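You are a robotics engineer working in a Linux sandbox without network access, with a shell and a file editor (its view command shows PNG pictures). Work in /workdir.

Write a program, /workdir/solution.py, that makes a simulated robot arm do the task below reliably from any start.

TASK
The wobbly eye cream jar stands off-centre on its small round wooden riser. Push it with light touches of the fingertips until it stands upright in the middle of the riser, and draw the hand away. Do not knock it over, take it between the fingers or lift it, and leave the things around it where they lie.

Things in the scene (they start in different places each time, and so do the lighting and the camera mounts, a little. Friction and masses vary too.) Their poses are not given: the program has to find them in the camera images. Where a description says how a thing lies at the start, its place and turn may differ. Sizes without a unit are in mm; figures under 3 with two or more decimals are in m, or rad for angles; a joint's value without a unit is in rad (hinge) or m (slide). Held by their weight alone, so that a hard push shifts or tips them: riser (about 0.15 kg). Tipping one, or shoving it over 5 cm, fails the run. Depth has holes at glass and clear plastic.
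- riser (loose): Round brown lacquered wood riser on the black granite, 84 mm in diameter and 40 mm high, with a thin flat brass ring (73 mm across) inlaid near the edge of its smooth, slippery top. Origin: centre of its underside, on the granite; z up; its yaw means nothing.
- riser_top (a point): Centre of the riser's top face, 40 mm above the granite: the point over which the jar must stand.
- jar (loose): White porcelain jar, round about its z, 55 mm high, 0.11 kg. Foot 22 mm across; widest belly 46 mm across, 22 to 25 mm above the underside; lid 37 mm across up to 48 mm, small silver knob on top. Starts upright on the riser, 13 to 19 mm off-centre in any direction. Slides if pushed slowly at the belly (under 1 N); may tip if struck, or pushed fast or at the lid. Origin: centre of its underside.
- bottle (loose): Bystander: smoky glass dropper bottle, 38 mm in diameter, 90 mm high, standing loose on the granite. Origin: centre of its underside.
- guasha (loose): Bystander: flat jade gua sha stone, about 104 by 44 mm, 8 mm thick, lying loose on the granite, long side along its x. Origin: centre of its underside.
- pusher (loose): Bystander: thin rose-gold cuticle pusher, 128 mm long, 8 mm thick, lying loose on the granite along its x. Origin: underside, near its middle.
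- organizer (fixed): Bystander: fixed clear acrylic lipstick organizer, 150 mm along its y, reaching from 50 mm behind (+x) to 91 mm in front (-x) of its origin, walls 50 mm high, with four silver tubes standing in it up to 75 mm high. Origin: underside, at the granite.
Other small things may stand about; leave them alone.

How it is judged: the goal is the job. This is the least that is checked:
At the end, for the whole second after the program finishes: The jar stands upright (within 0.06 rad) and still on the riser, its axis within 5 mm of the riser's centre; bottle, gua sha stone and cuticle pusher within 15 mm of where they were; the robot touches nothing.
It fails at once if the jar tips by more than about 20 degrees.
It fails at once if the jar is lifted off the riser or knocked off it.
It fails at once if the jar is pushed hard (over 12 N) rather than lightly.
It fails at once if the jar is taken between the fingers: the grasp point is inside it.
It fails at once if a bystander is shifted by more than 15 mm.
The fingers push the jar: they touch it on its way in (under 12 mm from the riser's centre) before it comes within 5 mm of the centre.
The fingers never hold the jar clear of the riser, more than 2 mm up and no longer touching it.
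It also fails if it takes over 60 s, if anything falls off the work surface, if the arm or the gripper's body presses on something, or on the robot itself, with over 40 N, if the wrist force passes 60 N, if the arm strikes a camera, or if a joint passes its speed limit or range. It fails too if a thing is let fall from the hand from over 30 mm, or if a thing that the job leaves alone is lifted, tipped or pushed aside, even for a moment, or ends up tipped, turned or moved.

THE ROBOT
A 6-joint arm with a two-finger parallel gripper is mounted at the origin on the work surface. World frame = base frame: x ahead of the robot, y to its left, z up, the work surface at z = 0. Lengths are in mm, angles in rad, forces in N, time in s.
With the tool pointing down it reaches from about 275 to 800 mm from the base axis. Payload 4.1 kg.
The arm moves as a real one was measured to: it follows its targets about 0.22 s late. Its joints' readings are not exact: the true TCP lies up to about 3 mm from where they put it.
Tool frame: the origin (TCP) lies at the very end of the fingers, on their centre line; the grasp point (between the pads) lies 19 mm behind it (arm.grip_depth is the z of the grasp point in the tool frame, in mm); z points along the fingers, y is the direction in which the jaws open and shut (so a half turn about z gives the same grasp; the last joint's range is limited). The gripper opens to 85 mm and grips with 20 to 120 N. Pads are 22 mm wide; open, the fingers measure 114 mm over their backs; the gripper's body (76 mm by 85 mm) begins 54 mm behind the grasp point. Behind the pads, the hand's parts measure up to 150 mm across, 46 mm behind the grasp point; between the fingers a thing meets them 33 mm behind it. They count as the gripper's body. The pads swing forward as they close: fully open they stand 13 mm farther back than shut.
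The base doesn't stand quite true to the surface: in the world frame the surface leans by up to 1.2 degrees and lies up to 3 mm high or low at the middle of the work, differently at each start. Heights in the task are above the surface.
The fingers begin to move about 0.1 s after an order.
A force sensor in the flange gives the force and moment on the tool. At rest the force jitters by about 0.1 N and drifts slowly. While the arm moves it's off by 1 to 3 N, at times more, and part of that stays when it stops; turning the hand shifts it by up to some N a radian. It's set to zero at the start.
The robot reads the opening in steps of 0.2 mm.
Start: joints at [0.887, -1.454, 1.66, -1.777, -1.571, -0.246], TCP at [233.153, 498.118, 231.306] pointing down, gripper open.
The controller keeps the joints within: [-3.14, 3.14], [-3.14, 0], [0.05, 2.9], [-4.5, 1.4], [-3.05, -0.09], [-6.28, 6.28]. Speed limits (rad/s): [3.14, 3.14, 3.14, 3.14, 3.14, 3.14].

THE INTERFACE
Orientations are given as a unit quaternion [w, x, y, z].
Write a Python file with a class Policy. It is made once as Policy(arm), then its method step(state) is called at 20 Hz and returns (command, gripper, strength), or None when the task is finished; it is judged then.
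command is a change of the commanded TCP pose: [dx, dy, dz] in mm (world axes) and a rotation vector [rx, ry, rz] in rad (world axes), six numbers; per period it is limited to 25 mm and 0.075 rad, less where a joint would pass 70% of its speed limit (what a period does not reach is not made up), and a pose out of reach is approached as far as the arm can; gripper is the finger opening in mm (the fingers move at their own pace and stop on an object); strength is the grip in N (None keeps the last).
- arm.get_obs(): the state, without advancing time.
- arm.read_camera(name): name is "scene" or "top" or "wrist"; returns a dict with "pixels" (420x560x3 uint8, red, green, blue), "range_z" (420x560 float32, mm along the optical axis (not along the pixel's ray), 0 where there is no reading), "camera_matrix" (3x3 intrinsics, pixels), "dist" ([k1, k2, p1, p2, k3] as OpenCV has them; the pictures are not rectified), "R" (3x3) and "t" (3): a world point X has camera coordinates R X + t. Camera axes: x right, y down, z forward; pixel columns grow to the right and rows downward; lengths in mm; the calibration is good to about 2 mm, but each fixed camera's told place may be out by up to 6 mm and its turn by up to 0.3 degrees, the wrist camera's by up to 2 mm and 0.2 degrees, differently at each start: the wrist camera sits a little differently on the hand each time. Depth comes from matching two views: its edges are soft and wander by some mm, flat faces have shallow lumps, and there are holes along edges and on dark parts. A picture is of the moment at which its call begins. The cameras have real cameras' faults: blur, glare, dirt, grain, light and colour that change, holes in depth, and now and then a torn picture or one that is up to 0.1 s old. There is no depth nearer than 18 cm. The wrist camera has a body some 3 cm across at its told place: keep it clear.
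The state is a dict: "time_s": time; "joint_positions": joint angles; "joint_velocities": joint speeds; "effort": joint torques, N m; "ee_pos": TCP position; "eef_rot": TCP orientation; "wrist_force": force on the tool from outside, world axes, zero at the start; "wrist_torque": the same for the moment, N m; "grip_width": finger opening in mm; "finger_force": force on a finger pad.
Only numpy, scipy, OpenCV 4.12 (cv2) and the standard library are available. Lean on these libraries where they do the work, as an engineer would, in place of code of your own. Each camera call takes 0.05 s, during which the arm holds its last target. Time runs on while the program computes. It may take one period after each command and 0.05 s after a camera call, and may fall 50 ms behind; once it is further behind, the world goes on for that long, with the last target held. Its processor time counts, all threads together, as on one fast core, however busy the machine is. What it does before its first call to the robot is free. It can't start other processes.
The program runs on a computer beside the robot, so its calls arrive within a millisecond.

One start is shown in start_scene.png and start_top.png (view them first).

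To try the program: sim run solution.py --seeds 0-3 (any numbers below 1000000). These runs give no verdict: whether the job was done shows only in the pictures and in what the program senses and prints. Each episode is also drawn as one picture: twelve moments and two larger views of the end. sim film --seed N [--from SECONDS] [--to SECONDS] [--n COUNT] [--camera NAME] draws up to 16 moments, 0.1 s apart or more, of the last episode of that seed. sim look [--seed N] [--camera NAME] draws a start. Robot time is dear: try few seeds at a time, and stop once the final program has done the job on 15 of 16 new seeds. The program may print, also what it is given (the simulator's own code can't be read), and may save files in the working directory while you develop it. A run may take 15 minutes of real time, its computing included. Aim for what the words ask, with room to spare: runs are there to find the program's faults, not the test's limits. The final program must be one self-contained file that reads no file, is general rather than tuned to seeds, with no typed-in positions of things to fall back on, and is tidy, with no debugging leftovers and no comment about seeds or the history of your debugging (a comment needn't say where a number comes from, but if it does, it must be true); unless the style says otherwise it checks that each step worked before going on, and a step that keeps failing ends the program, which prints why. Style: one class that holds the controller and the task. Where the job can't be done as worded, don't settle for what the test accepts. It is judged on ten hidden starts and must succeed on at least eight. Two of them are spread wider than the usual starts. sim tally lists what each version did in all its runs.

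View /workdir/start_scene.png

View /workdir/start_top.png

```bash
cd /workdir; ls -la; sim --help; sim run --help; sim look --help; sim film --help; python3 -c "import matplotlib; print(matplotlib.__version__)"; nproc
```

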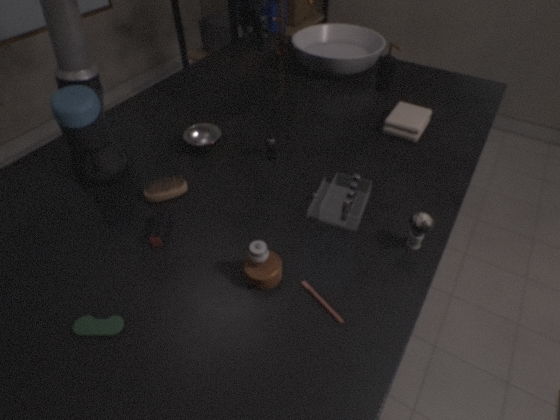

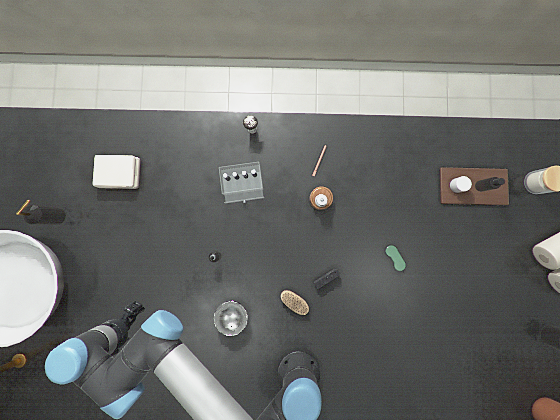

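```text
total 756
drwxr-xr-x  3 agent agent   4096 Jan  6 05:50 .
drwxr-xr-x 23 root  root    4096 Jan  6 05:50 ..
drwxr-xr-x  2 agent agent   4096 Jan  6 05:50 pics
-rw-r--r--  1 agent agent 341933 Jan  1  1970 start_scene.png
-rw-r--r--  1 agent agent 415952 Jan  1  1970 start_top.png
usage: sim [-h] {run,look,film,tally} ...

positional arguments:
  {run,look,film,tally}

options:
  -h, --help            show this help message and exit
usage: sim run [-h] [--seeds SEEDS] [--film] program

positional arguments:
  program

options:
  -h, --help     show this help message and exit
  --seeds SEEDS
  --film
usage: sim look [-h] [--seed SEED] [--camera CAMERA]

options:
  -h, --help       show this help message and exit
  --seed SEED
  --camera CAMERA
usage: sim film [-h] [--seed SEED] [--from START] [--to STOP] [--n N]
                [--camera CAMERA]

options:
  -h, --help       show this help message and exit
  --seed SEED
  --from START
  --to STOP
  --n N
  --camera CAMERA
4
Traceback (most recent call last):
  File "<string>", line 1, in <module>
    import matplotlib; print(matplotlib.__version__)
    ^^^^^^^^^^^^^^^^^
ModuleNotFoundError: No module named 'matplotlib'
```

```bash
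cd /workdir; mkdir -p d; cat > probe.py <<'E'
import numpy as np, pickle, time
class Policy:
    def __init__(s, arm):
        s.arm=arm
    def step(s, st):
        np.set_printoptions(precision=3,suppress=True)
        print(st, s.arm.grip_depth, [a for a in dir(s.arm) if a[0]!='_'])
        o={n:s.arm.read_camera(n) for n in ['scene','top','wrist']}
        for n,c in o.items(): print(n,c['camera_matrix'],c['dist'],c['R'],-c['R'].T@c['t'])
        o['st']=st
        pickle.dump(o,open('d/p%d.pkl'%int(time.time()*1000),'wb'))
        return None
E
sim run probe.py --seeds 0-5; ls d pics
```

```text
seed 0: ran (1.45 s)
  peaks (forces smoothed over 0.04 s; joint_speed as a share of its limit): {'wrist_N': 0.02, 'joint_speed': 0.0}
  printed:
    {'time_s': 0.0, 'joint_positions': array([ 0.887, -1.454,  1.66 , -1.777, -1.571, -0.246]), 'joint_velocities': array([ 0.001, -0.   , -0.001, -0.001, -0.001,  0.   ]), 'effort': array([ -0.066, -28.319, -22.622,  -2.525,  -0.009,   0.007]), 'ee_pos': array([233.152, 498.114, 231.302]), 'eef_rot': array([ 0.   ,  0.844,  0.537, -0.   ]), 'wrist_force': array([0., 0., 0.]), 'wrist_torque': array([-0.   , -0.001,  0.   ]), 'finger_force': 0.0, 'grip_width': 85.37400000000001} -18.700000000000003 ['MotionError', 'get_obs', 'grip_depth', 'read_camera']
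    scene [[376.075   0.    280.375]
     [  0.    375.9   209.85 ]
     [  0.      0.      1.   ]] [-0.028  0.018  0.     0.     0.   ] [[ 0.864  0.503  0.005]
     [ 0.37  -0.629 -0.683]
     [-0.34   0.593 -0.73 ]] [ 916.898 -477.232  737.319]
    top [[320.556   0.    281.67 ]
     [  0.    320.652 203.839]
     [  0.      0.      1.   ]] [-0.033  0.037 -0.    -0.    -0.013] [[-0.007 -1.    -0.009]
     [-0.997  0.008 -0.071]
     [ 0.071  0.008 -0.997]] [ 528.859   55.423 1195.959]
    wrist [[397.784   0.    282.991]
     [  0.    397.784 214.26 ]
     [  0.      0.      1.   ]] [0.112 0.    0.    0.    0.   ] [[ 0.906 -0.424 -0.001]
     [-0.409 -0.875  0.259]
     [-0.111 -0.235 -0.966]] [271.058 552.542 374.034]
seed 1: ran (1.45 s)
  peaks (forces smoothed over 0.04 s; joint_speed as a share of its limit): {'wrist_N': 0.02, 'joint_speed': 0.0}
  printed:
    {'time_s': 0.0, 'joint_positions': array([ 0.887, -1.454,  1.66 , -1.777, -1.571, -0.246]), 'joint_velocities': array([-0.   , -0.   , -0.002,  0.001,  0.001,  0.001]), 'effort': array([ -0.52 , -27.572, -22.729,  -2.554,   0.002,   0.016]), 'ee_pos': array([233.155, 498.117, 231.308]), 'eef_rot': array([0.   , 0.844, 0.537, 0.   ]), 'wrist_force': array([0., 0., 0.]), 'wrist_torque': array([0.009, 0.006, 0.003]), 'finger_force': 0.0, 'grip_width': 85.37400000000001} -18.700000000000003 ['MotionError', 'get_obs', 'grip_depth', 'read_camera']
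    scene [[376.075   0.    280.375]
     [  0.    375.9   209.85 ]
     [  0.      0.      1.   ]] [-0.028  0.018  0.     0.     0.   ] [[ 0.871  0.491 -0.008]
     [ 0.338 -0.612 -0.715]
     [-0.357  0.62  -0.699]] [ 931.013 -489.638  697.641]
    top [[320.556   0.    281.67 ]
     [  0.    320.652 203.839]
     [  0.      0.      1.   ]] [-0.033  0.037 -0.    -0.    -0.013] [[-0.02  -1.    -0.001]
     [-0.998  0.02  -0.065]
     [ 0.065 -0.    -0.998]] [ 531.072   80.642 1215.7  ]
    wrist [[397.784   0.    282.991]
     [  0.    397.784 214.26 ]
     [  0.      0.      1.   ]] [0.112 0.    0.    0.    0.   ] [[ 0.906 -0.424 -0.001]
     [-0.409 -0.875  0.259]
     [-0.111 -0.235 -0.966]] [271.058 552.542 374.034]
seed 2: ran (1.45 s)
  peaks (forces smoothed over 0.04 s; joint_speed as a share of its limit): {'wrist_N': 0.03, 'joint_speed': 0.0}
  printed:
    {'time_s': 0.0, 'joint_positions': array([ 0.887, -1.454,  1.66 , -1.777, -1.571, -0.246]), 'joint_velocities': array([-0.   , -0.   ,  0.001,  0.001,  0.   , -0.001]), 'effort': array([  0.044, -28.534, -22.596,  -2.518,  -0.006,  -0.013]), 'ee_pos': array([233.149, 498.12 , 231.308]), 'eef_rot': array([0.   , 0.844, 0.537, 0.   ]), 'wrist_force': array([0., 0., 0.]), 'wrist_torque': array([-0.   ,  0.001,  0.001]), 'finger_force': 0.0, 'grip_width': 85.37400000000001} -18.700000000000003 ['MotionError', 'get_obs', 'grip_depth', 'read_camera']
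    scene [[376.075   0.    280.375]
     [  0.    375.9   209.85 ]
     [  0.      0.      1.   ]] [-0.028  0.018  0.     0.     0.   ] [[ 0.862  0.507 -0.007]
     [ 0.367 -0.633 -0.681]
     [-0.35   0.585 -0.732]] [ 933.394 -472.867  719.649]
    top [[320.556   0.    281.67 ]
     [  0.    320.652 203.839]
     [  0.      0.      1.   ]] [-0.033  0.037 -0.    -0.    -0.013] [[ 0.015 -1.     0.012]
     [-0.997 -0.015 -0.08 ]
     [ 0.081 -0.011 -0.997]] [ 518.079   79.344 1219.057]
    wrist [[397.784   0.    282.991]
     [  0.    397.784 214.26 ]
     [  0.      0.      1.   ]] [0.112 0.    0.    0.    0.   ] [[ 0.906 -0.424 -0.001]
     [-0.409 -0.875  0.259]
     [-0.111 -0.235 -0.966]] [271.059 552.542 374.033]
seed 3: ran (1.45 s)
  peaks (forces smoothed over 0.04 s; joint_speed as a share of its limit): {'wrist_N': 0.02, 'joint_speed': 0.0}
  printed:
    {'time_s': 0.0, 'joint_positions': array([ 0.887, -1.454,  1.66 , -1.777, -1.571, -0.246]), 'joint_velocities': array([-0.001,  0.001, -0.   ,  0.001, -0.   , -0.001]), 'effort': array([  0.596, -28.714, -22.573,  -2.491,   0.032,  -0.002]), 'ee_pos': array([233.155, 498.117, 231.308]), 'eef_rot': array([0.   , 0.844, 0.537, 0.   ]), 'wrist_force': array([0., 0., 0.]), 'wrist_torque': array([-0.007,  0.001,  0.005]), 'finger_force': 0.0, 'grip_width': 85.37400000000001} -18.700000000000003 ['MotionError', 'get_obs', 'grip_depth', 'read_camera']
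    scene [[376.075   0.    280.375]
     [  0.    375.9   209.85 ]
     [  0.      0.      1.   ]] [-0.028  0.018  0.     0.     0.   ] [[ 0.86   0.51   0.016]
     [ 0.386 -0.629 -0.675]
     [-0.334  0.587 -0.737]] [ 920.714 -482.465  728.812]
    top [[320.556   0.    281.67 ]
     [  0.    320.652 203.839]
     [  0.      0.      1.   ]] [-0.033  0.037 -0.    -0.    -0.013] [[ 0.024 -1.    -0.014]
     [-0.998 -0.023 -0.067]
     [ 0.067  0.016 -0.998]] [ 511.208   72.45  1216.763]
    wrist [[397.784   0.    282.991]
     [  0.    397.784 214.26 ]
     [  0.      0.      1.   ]] [0.112 0.    0.    0.    0.   ] [[ 0.906 -0.424 -0.001]
     [-0.409 -0.875  0.259]
     [-0.111 -0.235 -0.966]] [271.058 552.542 374.034]
seed 4: ran (1.45 s)
  peaks (forces smoothed over 0.04 s; joint_speed as a share of its limit): {'wrist_N': 0.02, 'joint_speed': 0.0}
  printed:
    {'time_s': 0.0, 'joint_positions': array([ 0.887, -1.454,  1.66 , -1.777, -1.571, -0.246]), 'joint_velocities': array([ 0.   ,  0.   , -0.001, -0.   , -0.001,  0.   ]), 'effort': array([ -0.36 , -27.648, -22.737,  -2.549,  -0.023,  -0.009]), 'ee_pos': array([233.155, 498.117, 231.308]), 'eef_rot': array([0.   , 0.844, 0.537, 0.   ]), 'wrist_force': array([0., 0., 0.]), 'wrist_torque': array([ 0.001, -0.002,  0.011]), 'finger_force': 0.0, 'grip_width': 85.37400000000001} -18.700000000000003 ['MotionError', 'get_obs', 'grip_depth', 'read_camera']
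    scene [[376.075   0.    280.375]
     [  0.    375.9   209.85 ]
     [  0.      0.      1.   ]] [-0.028  0.018  0.     0.     0.   ] [[ 0.85   0.526 -0.021]
     [ 0.364 -0.616 -0.699]
     [-0.381  0.586 -0.715]] [ 941.302 -450.619  728.472]
    top [[320.556   0.    281.67 ]
     [  0.    320.652 203.839]
     [  0.      0.      1.   ]] [-0.033  0.037 -0.    -0.    -0.013] [[ 0.012 -1.    -0.012]
     [-0.997 -0.011 -0.073]
     [ 0.073  0.012 -0.997]] [ 526.338   70.512 1221.869]
    wrist [[397.784   0.    282.991]
     [  0.    397.784 214.26 ]
     [  0.      0.      1.   ]] [0.112 0.    0.    0.    0.   ] [[ 0.906 -0.424 -0.001]
     [-0.409 -0.875  0.259]
     [-0.111 -0.235 -0.966]] [271.058 552.542 374.034]
seed 5: ran (1.45 s)
  peaks (forces smoothed over 0.04 s; joint_speed as a share of its limit): {'wrist_N': 0.02, 'joint_speed': 0.0}
  printed:
    {'time_s': 0.0, 'joint_positions': array([ 0.887, -1.454,  1.66 , -1.777, -1.571, -0.246]), 'joint_velocities': array([ 0.   ,  0.001, -0.001, -0.001,  0.001, -0.   ]), 'effort': array([ -0.1  , -28.582, -22.615,  -2.502,  -0.034,   0.008]), 'ee_pos': array([233.157, 498.12 , 231.309]), 'eef_rot': array([-0.   ,  0.844,  0.537,  0.   ]), 'wrist_force': array([0., 0., 0.]), 'wrist_torque': array([-0.01 , -0.004, -0.001]), 'finger_force': 0.0, 'grip_width': 85.37400000000001} -18.700000000000003 ['MotionError', 'get_obs', 'grip_depth', 'read_camera']
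    scene [[376.075   0.    280.375]
     [  0.    375.9   209.85 ]
     [  0.      0.      1.   ]] [-0.028  0.018  0.     0.     0.   ] [[ 0.869  0.495  0.021]
     [ 0.366 -0.613 -0.7  ]
     [-0.333  0.616 -0.714]] [ 923.23  -493.591  716.057]
    top [[320.556   0.    281.67 ]
     [  0.    320.652 203.839]
     [  0.      0.      1.   ]] [-0.033  0.037 -0.    -0.    -0.013] [[-0.016 -1.     0.   ]
     [-0.998  0.016 -0.066]
     [ 0.066 -0.002 -0.998]] [ 521.339   70.441 1204.773]
    wrist [[397.784   0.    282.991]
     [  0.    397.784 214.26 ]
     [  0.      0.      1.   ]] [0.112 0.    0.    0.    0.   ] [[ 0.906 -0.424 -0.001]
     [-0.409 -0.875  0.259]
     [-0.111 -0.235 -0.966]] [271.059 552.542 374.034]
6 run
d:
p1799214689334.pkl
p1799214689522.pkl
p1799214689611.pkl
p1799214690045.pkl
p1799214696985.pkl
p1799214697009.pkl

pics:
```

```bash
cd /workdir; cat > v1.py <<'E'
import pickle,glob,cv2,numpy as np
fs=sorted(glob.glob('d/p*.pkl'))
rows=[];rows2=[]
for f in fs:
    o=pickle.load(open(f,'rb'))
    rows.append(np.hstack([o[n]['pixels'][...,::-1] for n in ['scene','top','wrist']]))
    r=[]
    for n in ['scene','top','wrist']:
        c=o[n];z=c['range_z'];v,u=np.mgrid[:420,:560]
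        p=cv2.undistortPoints(np.stack([u,v],-1).reshape(-1,1,2).astype('f4'),c['camera_matrix'],c['dist']).reshape(420,560,2)
        X=(np.dstack([p*z[...,None],z])-c['t'])@c['R']
        h=cv2.applyColorMap(np.clip((X[...,2]+20)*2,0,255).astype('u1'),cv2.COLORMAP_TURBO);h[z==0]=0
        r.append(h)
    rows2.append(np.hstack(r))
cv2.imwrite('a.png',np.vstack(rows[:3]));cv2.imwrite('b.png',np.vstack(rows[3:]));cv2.imwrite('c.png',np.vstack(rows2[:3]))
E
python3 v1.py
```

View /workdir/a.png

View /workdir/b.png

View /workdir/c.png

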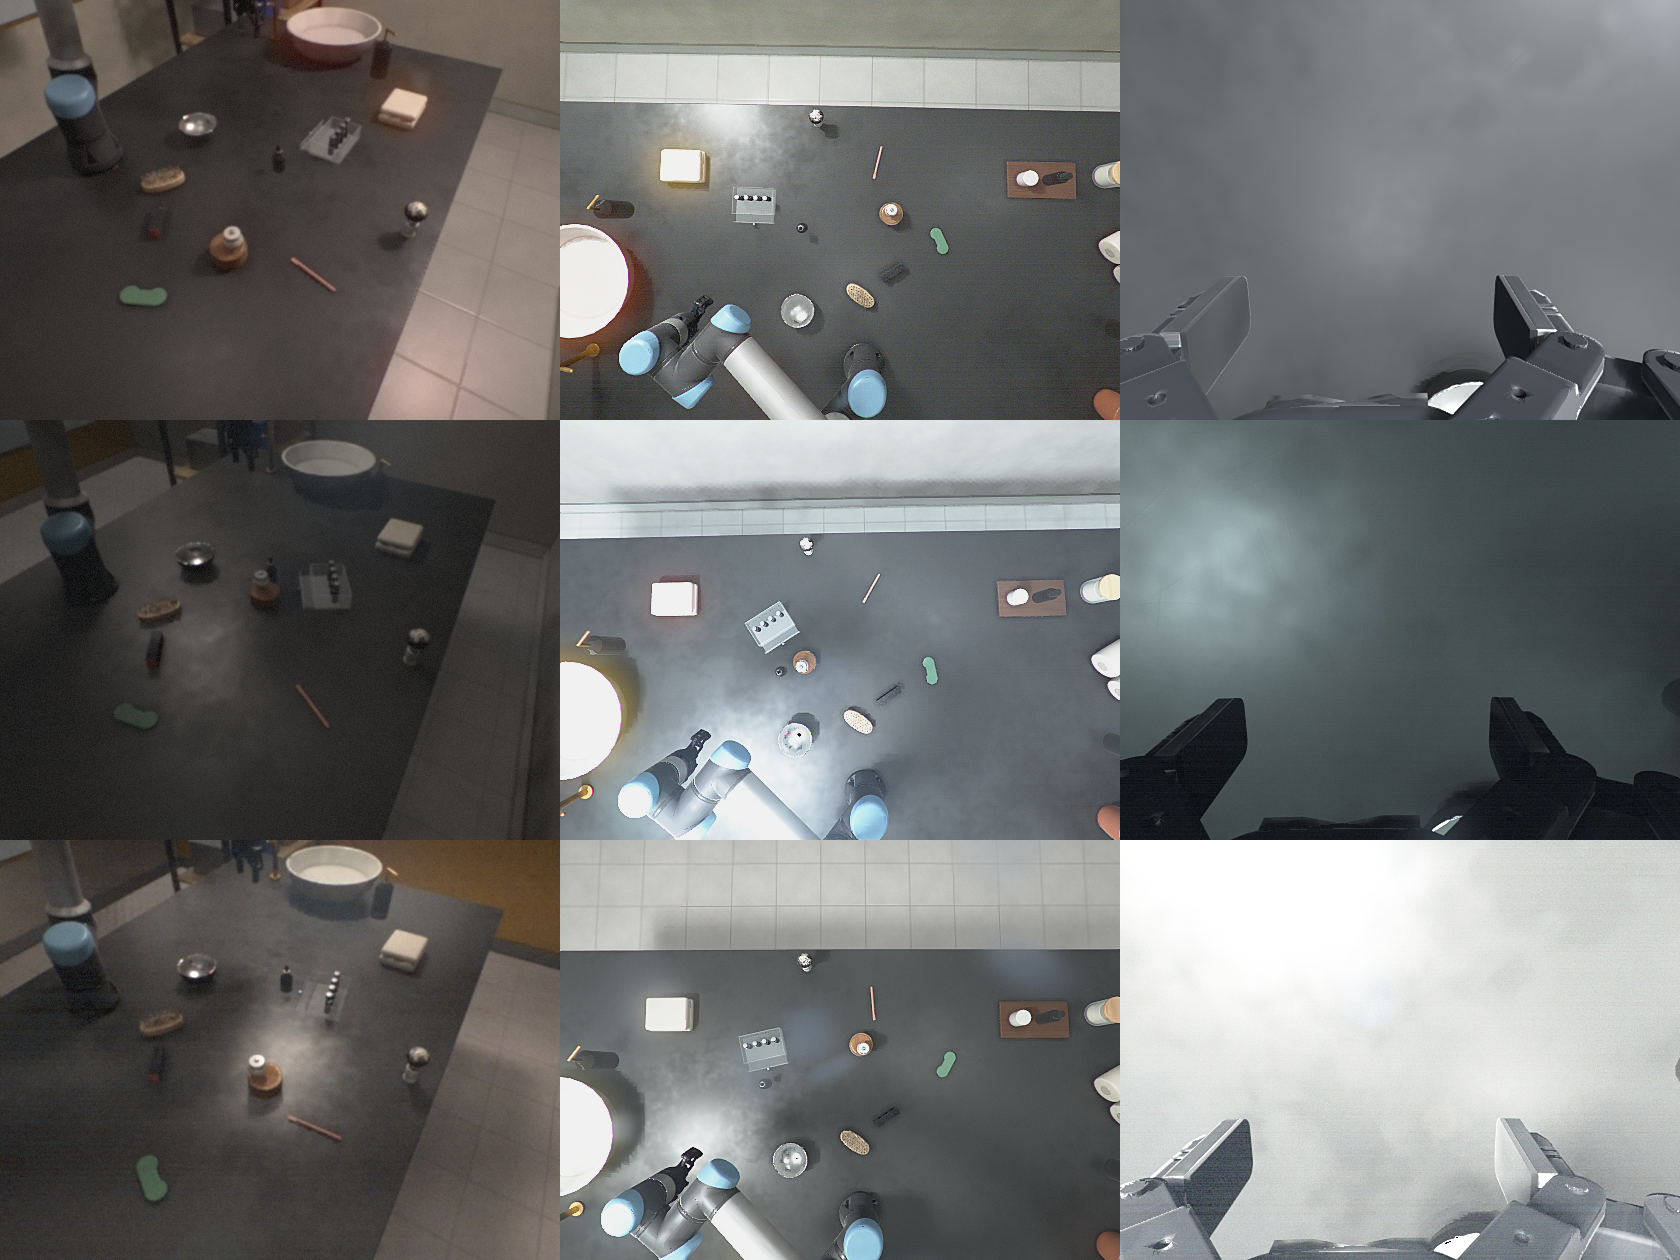

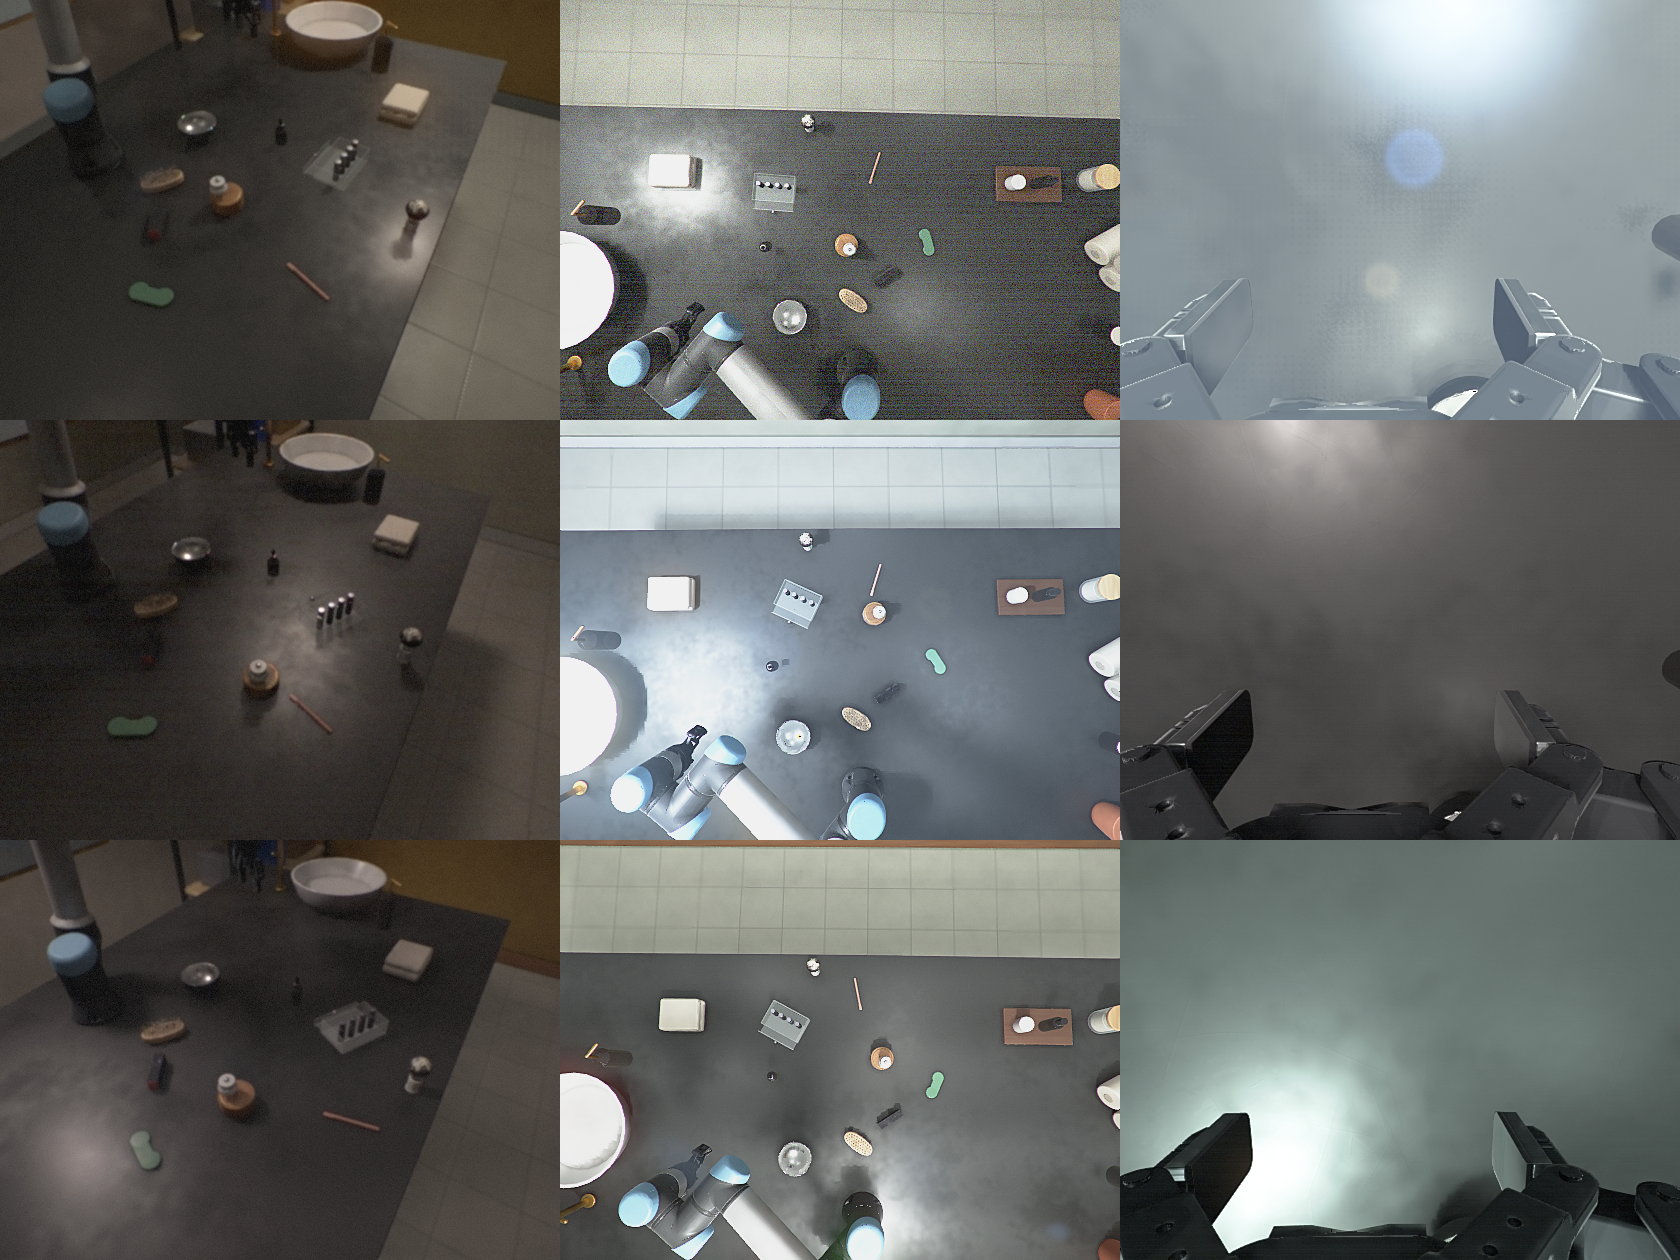

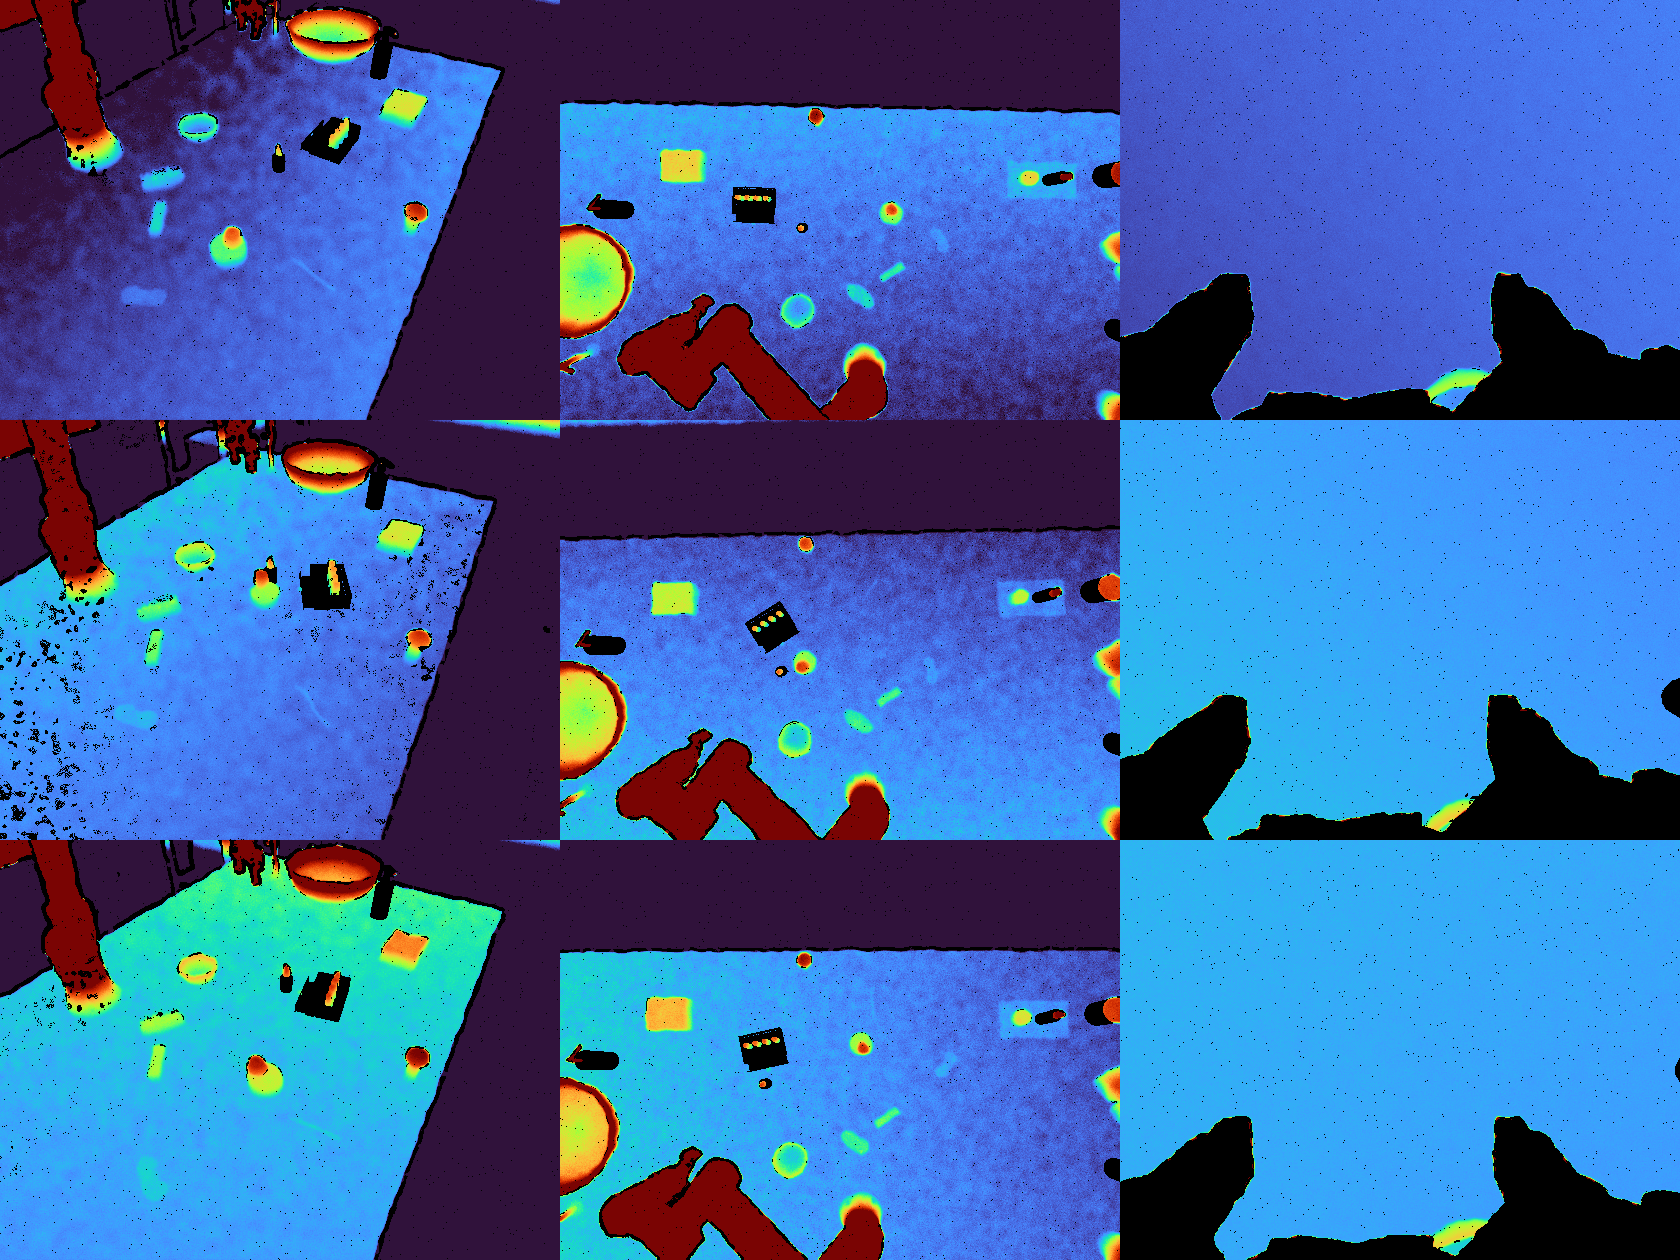

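```bash
cd /workdir; cat > coarse.py <<'E'
import numpy as np, cv2
def cloud(c):
    z=c['range_z'];v,u=np.mgrid[:420,:560]
    p=cv2.undistortPoints(np.stack([u,v],-1).reshape(-1,1,2).astype('f4'),c['camera_matrix'],c['dist']).reshape(420,560,2)
    X=(np.dstack([p*z[...,None],z])-c['t'])@c['R']
    return X,z>0
def plane(P):
    P=P[np.abs(P[:,2])<30][::7]; A=np.c_[P[:,:2],np.ones(len(P))]; k=np.ones(len(P),bool)
    for tol in (15,8,5,4):
        w=np.linalg.lstsq(A[k],P[k,2],rcond=None)[0]; k=np.abs(A@w-P[:,2])<tol
    return w
from scipy.spatial import cKDTree
def find(c):
    X,ok=cloud(c); r=np.hypot(X[...,0],X[...,1]); ok&=(r>200)&(r<900)&(X[...,2]>-40)
    P=X[ok]; w=plane(P); h=P[:,2]-P[:,:2]@w[:2]-w[2]
    col=c['pixels'][ok].astype(float); warm=(col[:,0]-col[:,2])/(col.sum(1)+30)
    T=cKDTree(P[:,:2]); out=[]
    S=P[(h>28)&(h<105),:2]
    cells=np.unique(np.round(P[(h>72)&(h<105),:2]/15),axis=0)*15
    for q in cells:
        for _ in range(3):
            i=np.array(T.query_ball_point(q,55),int); i=i[h[i]>25]
            if len(i)==0: break
            q=P[i,:2].mean(0)
        i=np.array(T.query_ball_point(q,64),int); d=np.linalg.norm(P[i,:2]-q,axis=1); H=h[i]
        inner=d<38; outer=d>50
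        if inner.sum()<30 or outer.sum()<30: continue
        deck=inner&(abs(H-40)<12); top=inner&(H>72)&(H<105)
        s=min(deck.sum()/inner.sum()/.35,1)*min(top.sum()/inner.sum()/.12,1)*np.mean((H[inner]>25)&(H[inner]<108))*np.mean(H[outer]<20)
        if s>0: out.append((s,q,np.median(warm[i][deck]),P[i][top,:2].mean(0),deck.sum()/inner.sum(),top.sum()/inner.sum()))
    out.sort(key=lambda a:-a[0]); res=[]
    for o in out:
        if all(np.linalg.norm(o[1]-p[1])>50 for p in res): res.append(o)
    return res,w
if __name__=='__main__':
    import pickle,glob,time
    np.set_printoptions(precision=3,suppress=True)
    for f in sorted(glob.glob('d/p*.pkl')):
        o=pickle.load(open(f,'rb')); t=time.time(); r,w=find(o['top']); print(w,time.time()-t)
        for a in r[:3]: print('  ',*[np.round(x,2) for x in a])
E
python3 coarse.py
cat > probe2.py <<'E'
import numpy as np, pickle, time, cv2
from scipy.spatial.transform import Rotation as Ro
E
sed -n '1,/^if __name/p' coarse.py | grep -v __name >> probe2.py
cat >> probe2.py <<'E'
def down(y): return Ro.from_matrix(np.array([[np.cos(y),np.sin(y),0],[np.sin(y),-np.cos(y),0],[0,0,-1]]))
class Policy:
    def __init__(s, arm):
        s.arm=arm; s.g=s.run(); s.grip=14; s.log=[]
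    def step(s, st):
        s.st=st
        c=next(s.g,None)
        return None if c is None else (c,s.grip,20)
    def move(s,p,y,v=250):
        p=np.array(p,float);p0=s.p;y0=s.y
        n=int(max(np.linalg.norm(p-p0)/v*1.5*20,abs(y-y0)/1.3*1.5*20,4))+1
        for k in range(1,n+1):
            a=k/n;a=a*a*(3-2*a);q=p0+a*(p-p0);yy=y0+a*(y-y0)
            d=np.r_[q-s.p,0,0,yy-s.y];s.p=q;s.y=yy
            yield d
        for k in range(12): yield np.zeros(6)
        print(round(s.st['time_s'],2),s.st['ee_pos']-p,s.st['wrist_force'],s.st['grip_width'])
    def snap(s,tag):
        s.log.append((tag,s.arm.read_camera('wrist'),s.arm.get_obs(),s.arm.read_camera('scene')))
    def run(s):
        np.set_printoptions(precision=2,suppress=True)
        s.p=s.st['ee_pos'].copy(); R=Ro.from_quat(np.roll(s.st['eef_rot'],-1)).as_matrix(); s.y=np.arctan2(R[1,0],R[0,0])
        top=s.arm.read_camera('top'); r,w=find(top); c=r[0][1]; j=r[0][3]
        print(c,j)
        y=np.arctan2(*(c-j)[::-1]); y=s.y+(y-s.y+np.pi)%(2*np.pi)-np.pi
        u=np.array([np.cos(y),np.sin(y)]); z0=c@w[:2]+w[2]
        yield from s.move([*(c-55*u),230],y); s.snap('hi')
        yield from s.move([*(c-55*u),z0+160],y); s.snap('survey')
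        X,ok=cloud(s.log[-1][1]); P=X[ok]; w=plane(P); h=P[:,2]-P[:,:2]@w[:2]-w[2]
        j=P[(np.linalg.norm(P[:,:2]-j,axis=1)<35)&(h>80),:2].mean(0); z0=c@w[:2]+w[2]; print(j,z0)
        yield from s.move([*(j-42*u),z0+115],y); s.snap('mid')
        if s.low(P,h,j-42*u):
            yield from s.move([*(j-42*u),z0+55],y,60); s.snap('low')
        pickle.dump((s.log,c,j,w,top),open('d/q%d.pkl'%c[0],'wb'))
    def low(s,P,h,q):
        d=np.linalg.norm(P[:,:2]-q,axis=1); return True
E
sim run probe2.py --seeds 0,2,4
```

```text
[  0.019   0.003 -11.566] 0.17968416213989258
   0.99 [560.39 -88.58] 0.14 [570.98 -85.  ] 0.56 0.26
   0.77 [603.73 432.47] 0.0 [605.17 429.42] 0.32 0.21
   0.17 [ -94.27 -857.61] 0.21 [ -92.72 -853.16] 0.12 0.23
[-0.018  0.004  6.583] 0.10674452781677246
   1.0 [470.69 218.03] 0.1 [458.49 223.06] 0.55 0.32
   0.74 [631.57 335.07] -0.06 [640.47 327.28] 0.32 0.28
   0.21 [-102.69 -844.04] 0.16 [-103.29 -837.69] 0.15 0.21
[-0.001  0.013  3.875] 0.10570359230041504
   0.99 [610.77  -2.76] 0.16 [594.    -8.13] 0.62 0.24
   0.84 [620.58 335.39] -0.05 [622.79 337.27] 0.33 0.29
   0.21 [ -92.05 -851.05] 0.18 [ -93.32 -843.49] 0.15 0.2
[ 0.006  0.014 -1.81 ] 0.12255740165710449
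   0.99 [464.5   47.57] 0.16 [450.77  39.65] 0.63 0.22
   0.65 [675.41 298.55] -0.02 [678.62 300.83] 0.26 0.24
   0.15 [ -84.4  -859.63] 0.22 [ -83.97 -855.83] 0.11 0.23
[-0.001  0.018 -1.814] 0.12855005264282227
   1.0 [635.16 -49.41] 0.1 [636.57 -63.64] 0.62 0.25
   0.61 [703.83 237.24] -0.1 [707.86 238.25] 0.24 0.25
   0.21 [-101.14 -849.31] 0.15 [ -97.54 -844.38] 0.14 0.24
[-0.014 -0.004  7.831] 0.11060881614685059
   1.0 [563.7  -62.07] 0.14 [549.84 -67.44] 0.57 0.31
   0.87 [712.88 307.86] -0.02 [714.31 306.43] 0.33 0.3
   0.18 [ -94.19 -853.06] 0.2 [ -90.98 -844.82] 0.17 0.11
seed 0: ran (10.39 s, 0.19 s of it while the program computed)
  peaks (forces smoothed over 0.04 s; joint_speed as a share of its limit): {'wrist_N': 1.12, 'joint_speed': 0.17}
  printed:
    [610.09  -1.89] [594.16  -9.84]
    4.53 [-0.02  0.04  0.  ] [ 2.45 -0.75 -0.73] 13.932
    5.67 [0.   0.   0.16] [ 2.68 -1.57 -0.08] 13.932
    [587.87 -13.18] 2.6470958415385084
    6.74 [0.04 0.03 0.17] [ 2.17 -0.7  -0.02] 13.932
    8.99 [0.   0.   0.03] [ 2.31 -1.22  0.07] 13.932
seed 2: ran (9.67 s, 0.12 s of it while the program computed)
  peaks (forces smoothed over 0.04 s; joint_speed as a share of its limit): {'wrist_N': 1.17, 'joint_speed': 0.2}
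  printed:
    [463.63  47.49] [450.58  38.88]
    3.88 [-0.01  0.04 -0.  ] [-0.3  -0.88  0.79] 13.932
    5.03 [ 0.   -0.    0.15] [ 0.54 -0.99  0.05] 13.932
    [442.63  34.7 ] -1.8132902811877185
    6.03 [0.04 0.02 0.18] [-0.45 -0.55  0.83] 13.932
    8.28 [ 0.   -0.    0.01] [-0.31 -1.21  0.24] 13.932
seed 4: ran (10.42 s, 0.07 s of it while the program computed)
  peaks (forces smoothed over 0.04 s; joint_speed as a share of its limit): {'wrist_N': 1.13, 'joint_speed': 0.19}
  printed:
    [562.57 -61.46] [551.39 -68.94]
    4.6 [-0.02  0.03 -0.  ] [ 0.31  1.46 -0.15] 13.932
    5.75 [-0.   -0.    0.15] [ 0.28  1.97 -0.1 ] 13.932
    [553.18 -70.61] 4.930825560714283
    6.77 [-0.01  0.01  0.17] [0.87 1.16 0.6 ] 13.932
    9.02 [0.   0.   0.02] [0.49 0.71 0.11] 13.932
seed 0 drawn, picture: /workdir/pics/film_9_0.png
seed 2 drawn, picture: /workdir/pics/film_9_2.png
seed 4 drawn, picture: /workdir/pics/film_9_4.png
3 run
```

```bash
cd /workdir; cat > v2.py <<'E'
import pickle,glob,cv2,numpy as np
rows=[]
for f in sorted(glob.glob('d/q*.pkl')):
    log=pickle.load(open(f,'rb'))[0]
    rows.append(np.hstack([l[1]['pixels'][...,::-1] for l in log[1:]]))
cv2.imwrite('a.png',np.vstack(rows))
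E
python3 v2.py
```

View /workdir/a.png

View /workdir/pics/film_9_0.png

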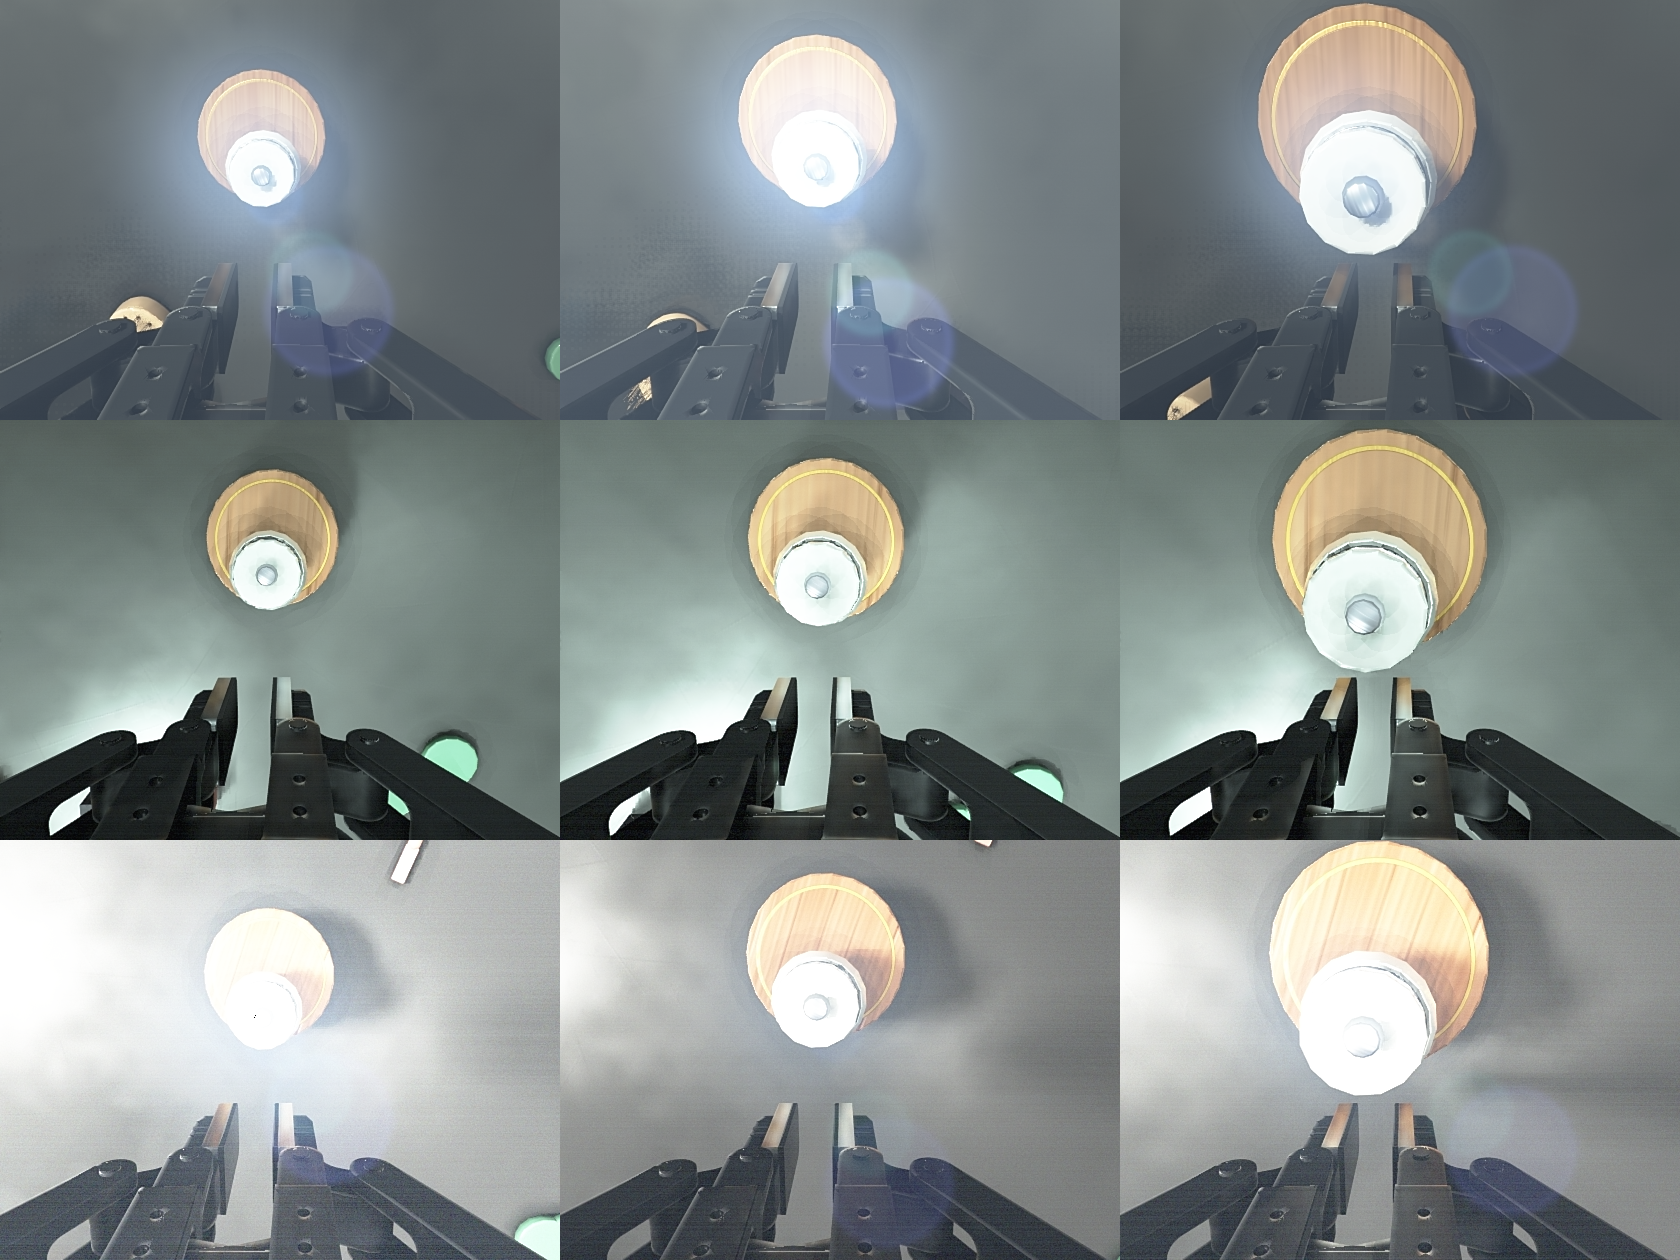

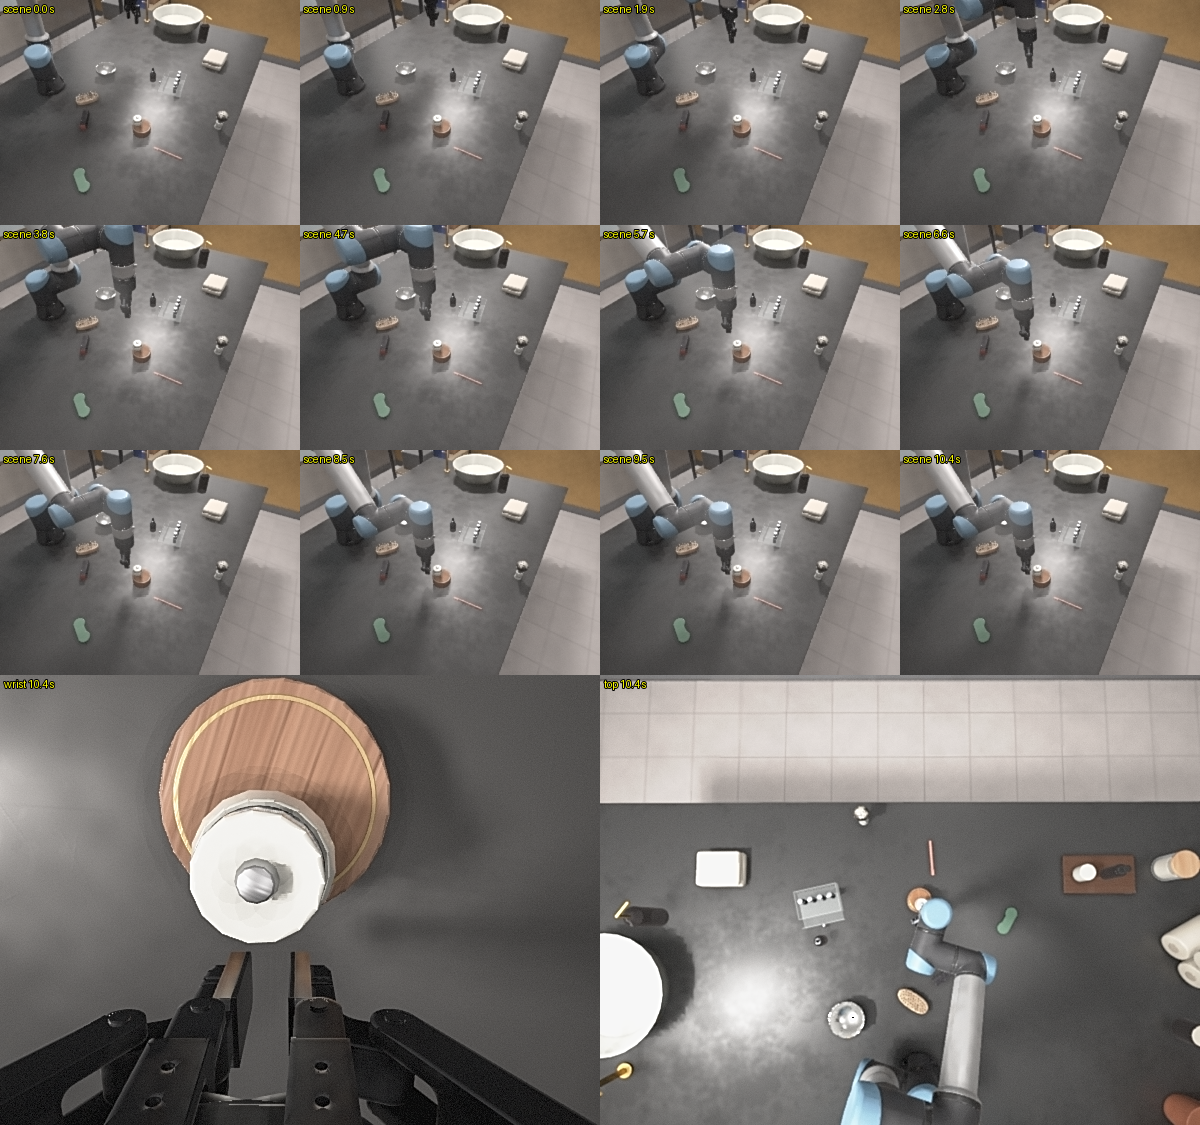

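```bash
cd /workdir; for s in $(seq 1 24); do sim look --seed $s --camera top; done | tail -3; ls pics
```

```text
picture: /workdir/pics/look_22.png
picture: /workdir/pics/look_23.png
picture: /workdir/pics/look_24.png
film_9_0.png
film_9_2.png
film_9_4.png
look_1.png
look_10.png
look_11.png
look_12.png
look_13.png
look_14.png
look_15.png
look_16.png
look_17.png
look_18.png
look_19.png
look_2.png
look_20.png
look_21.png
look_22.png
look_23.png
look_24.png
look_3.png
look_4.png
look_5.png
look_6.png
look_7.png
look_8.png
look_9.png
```

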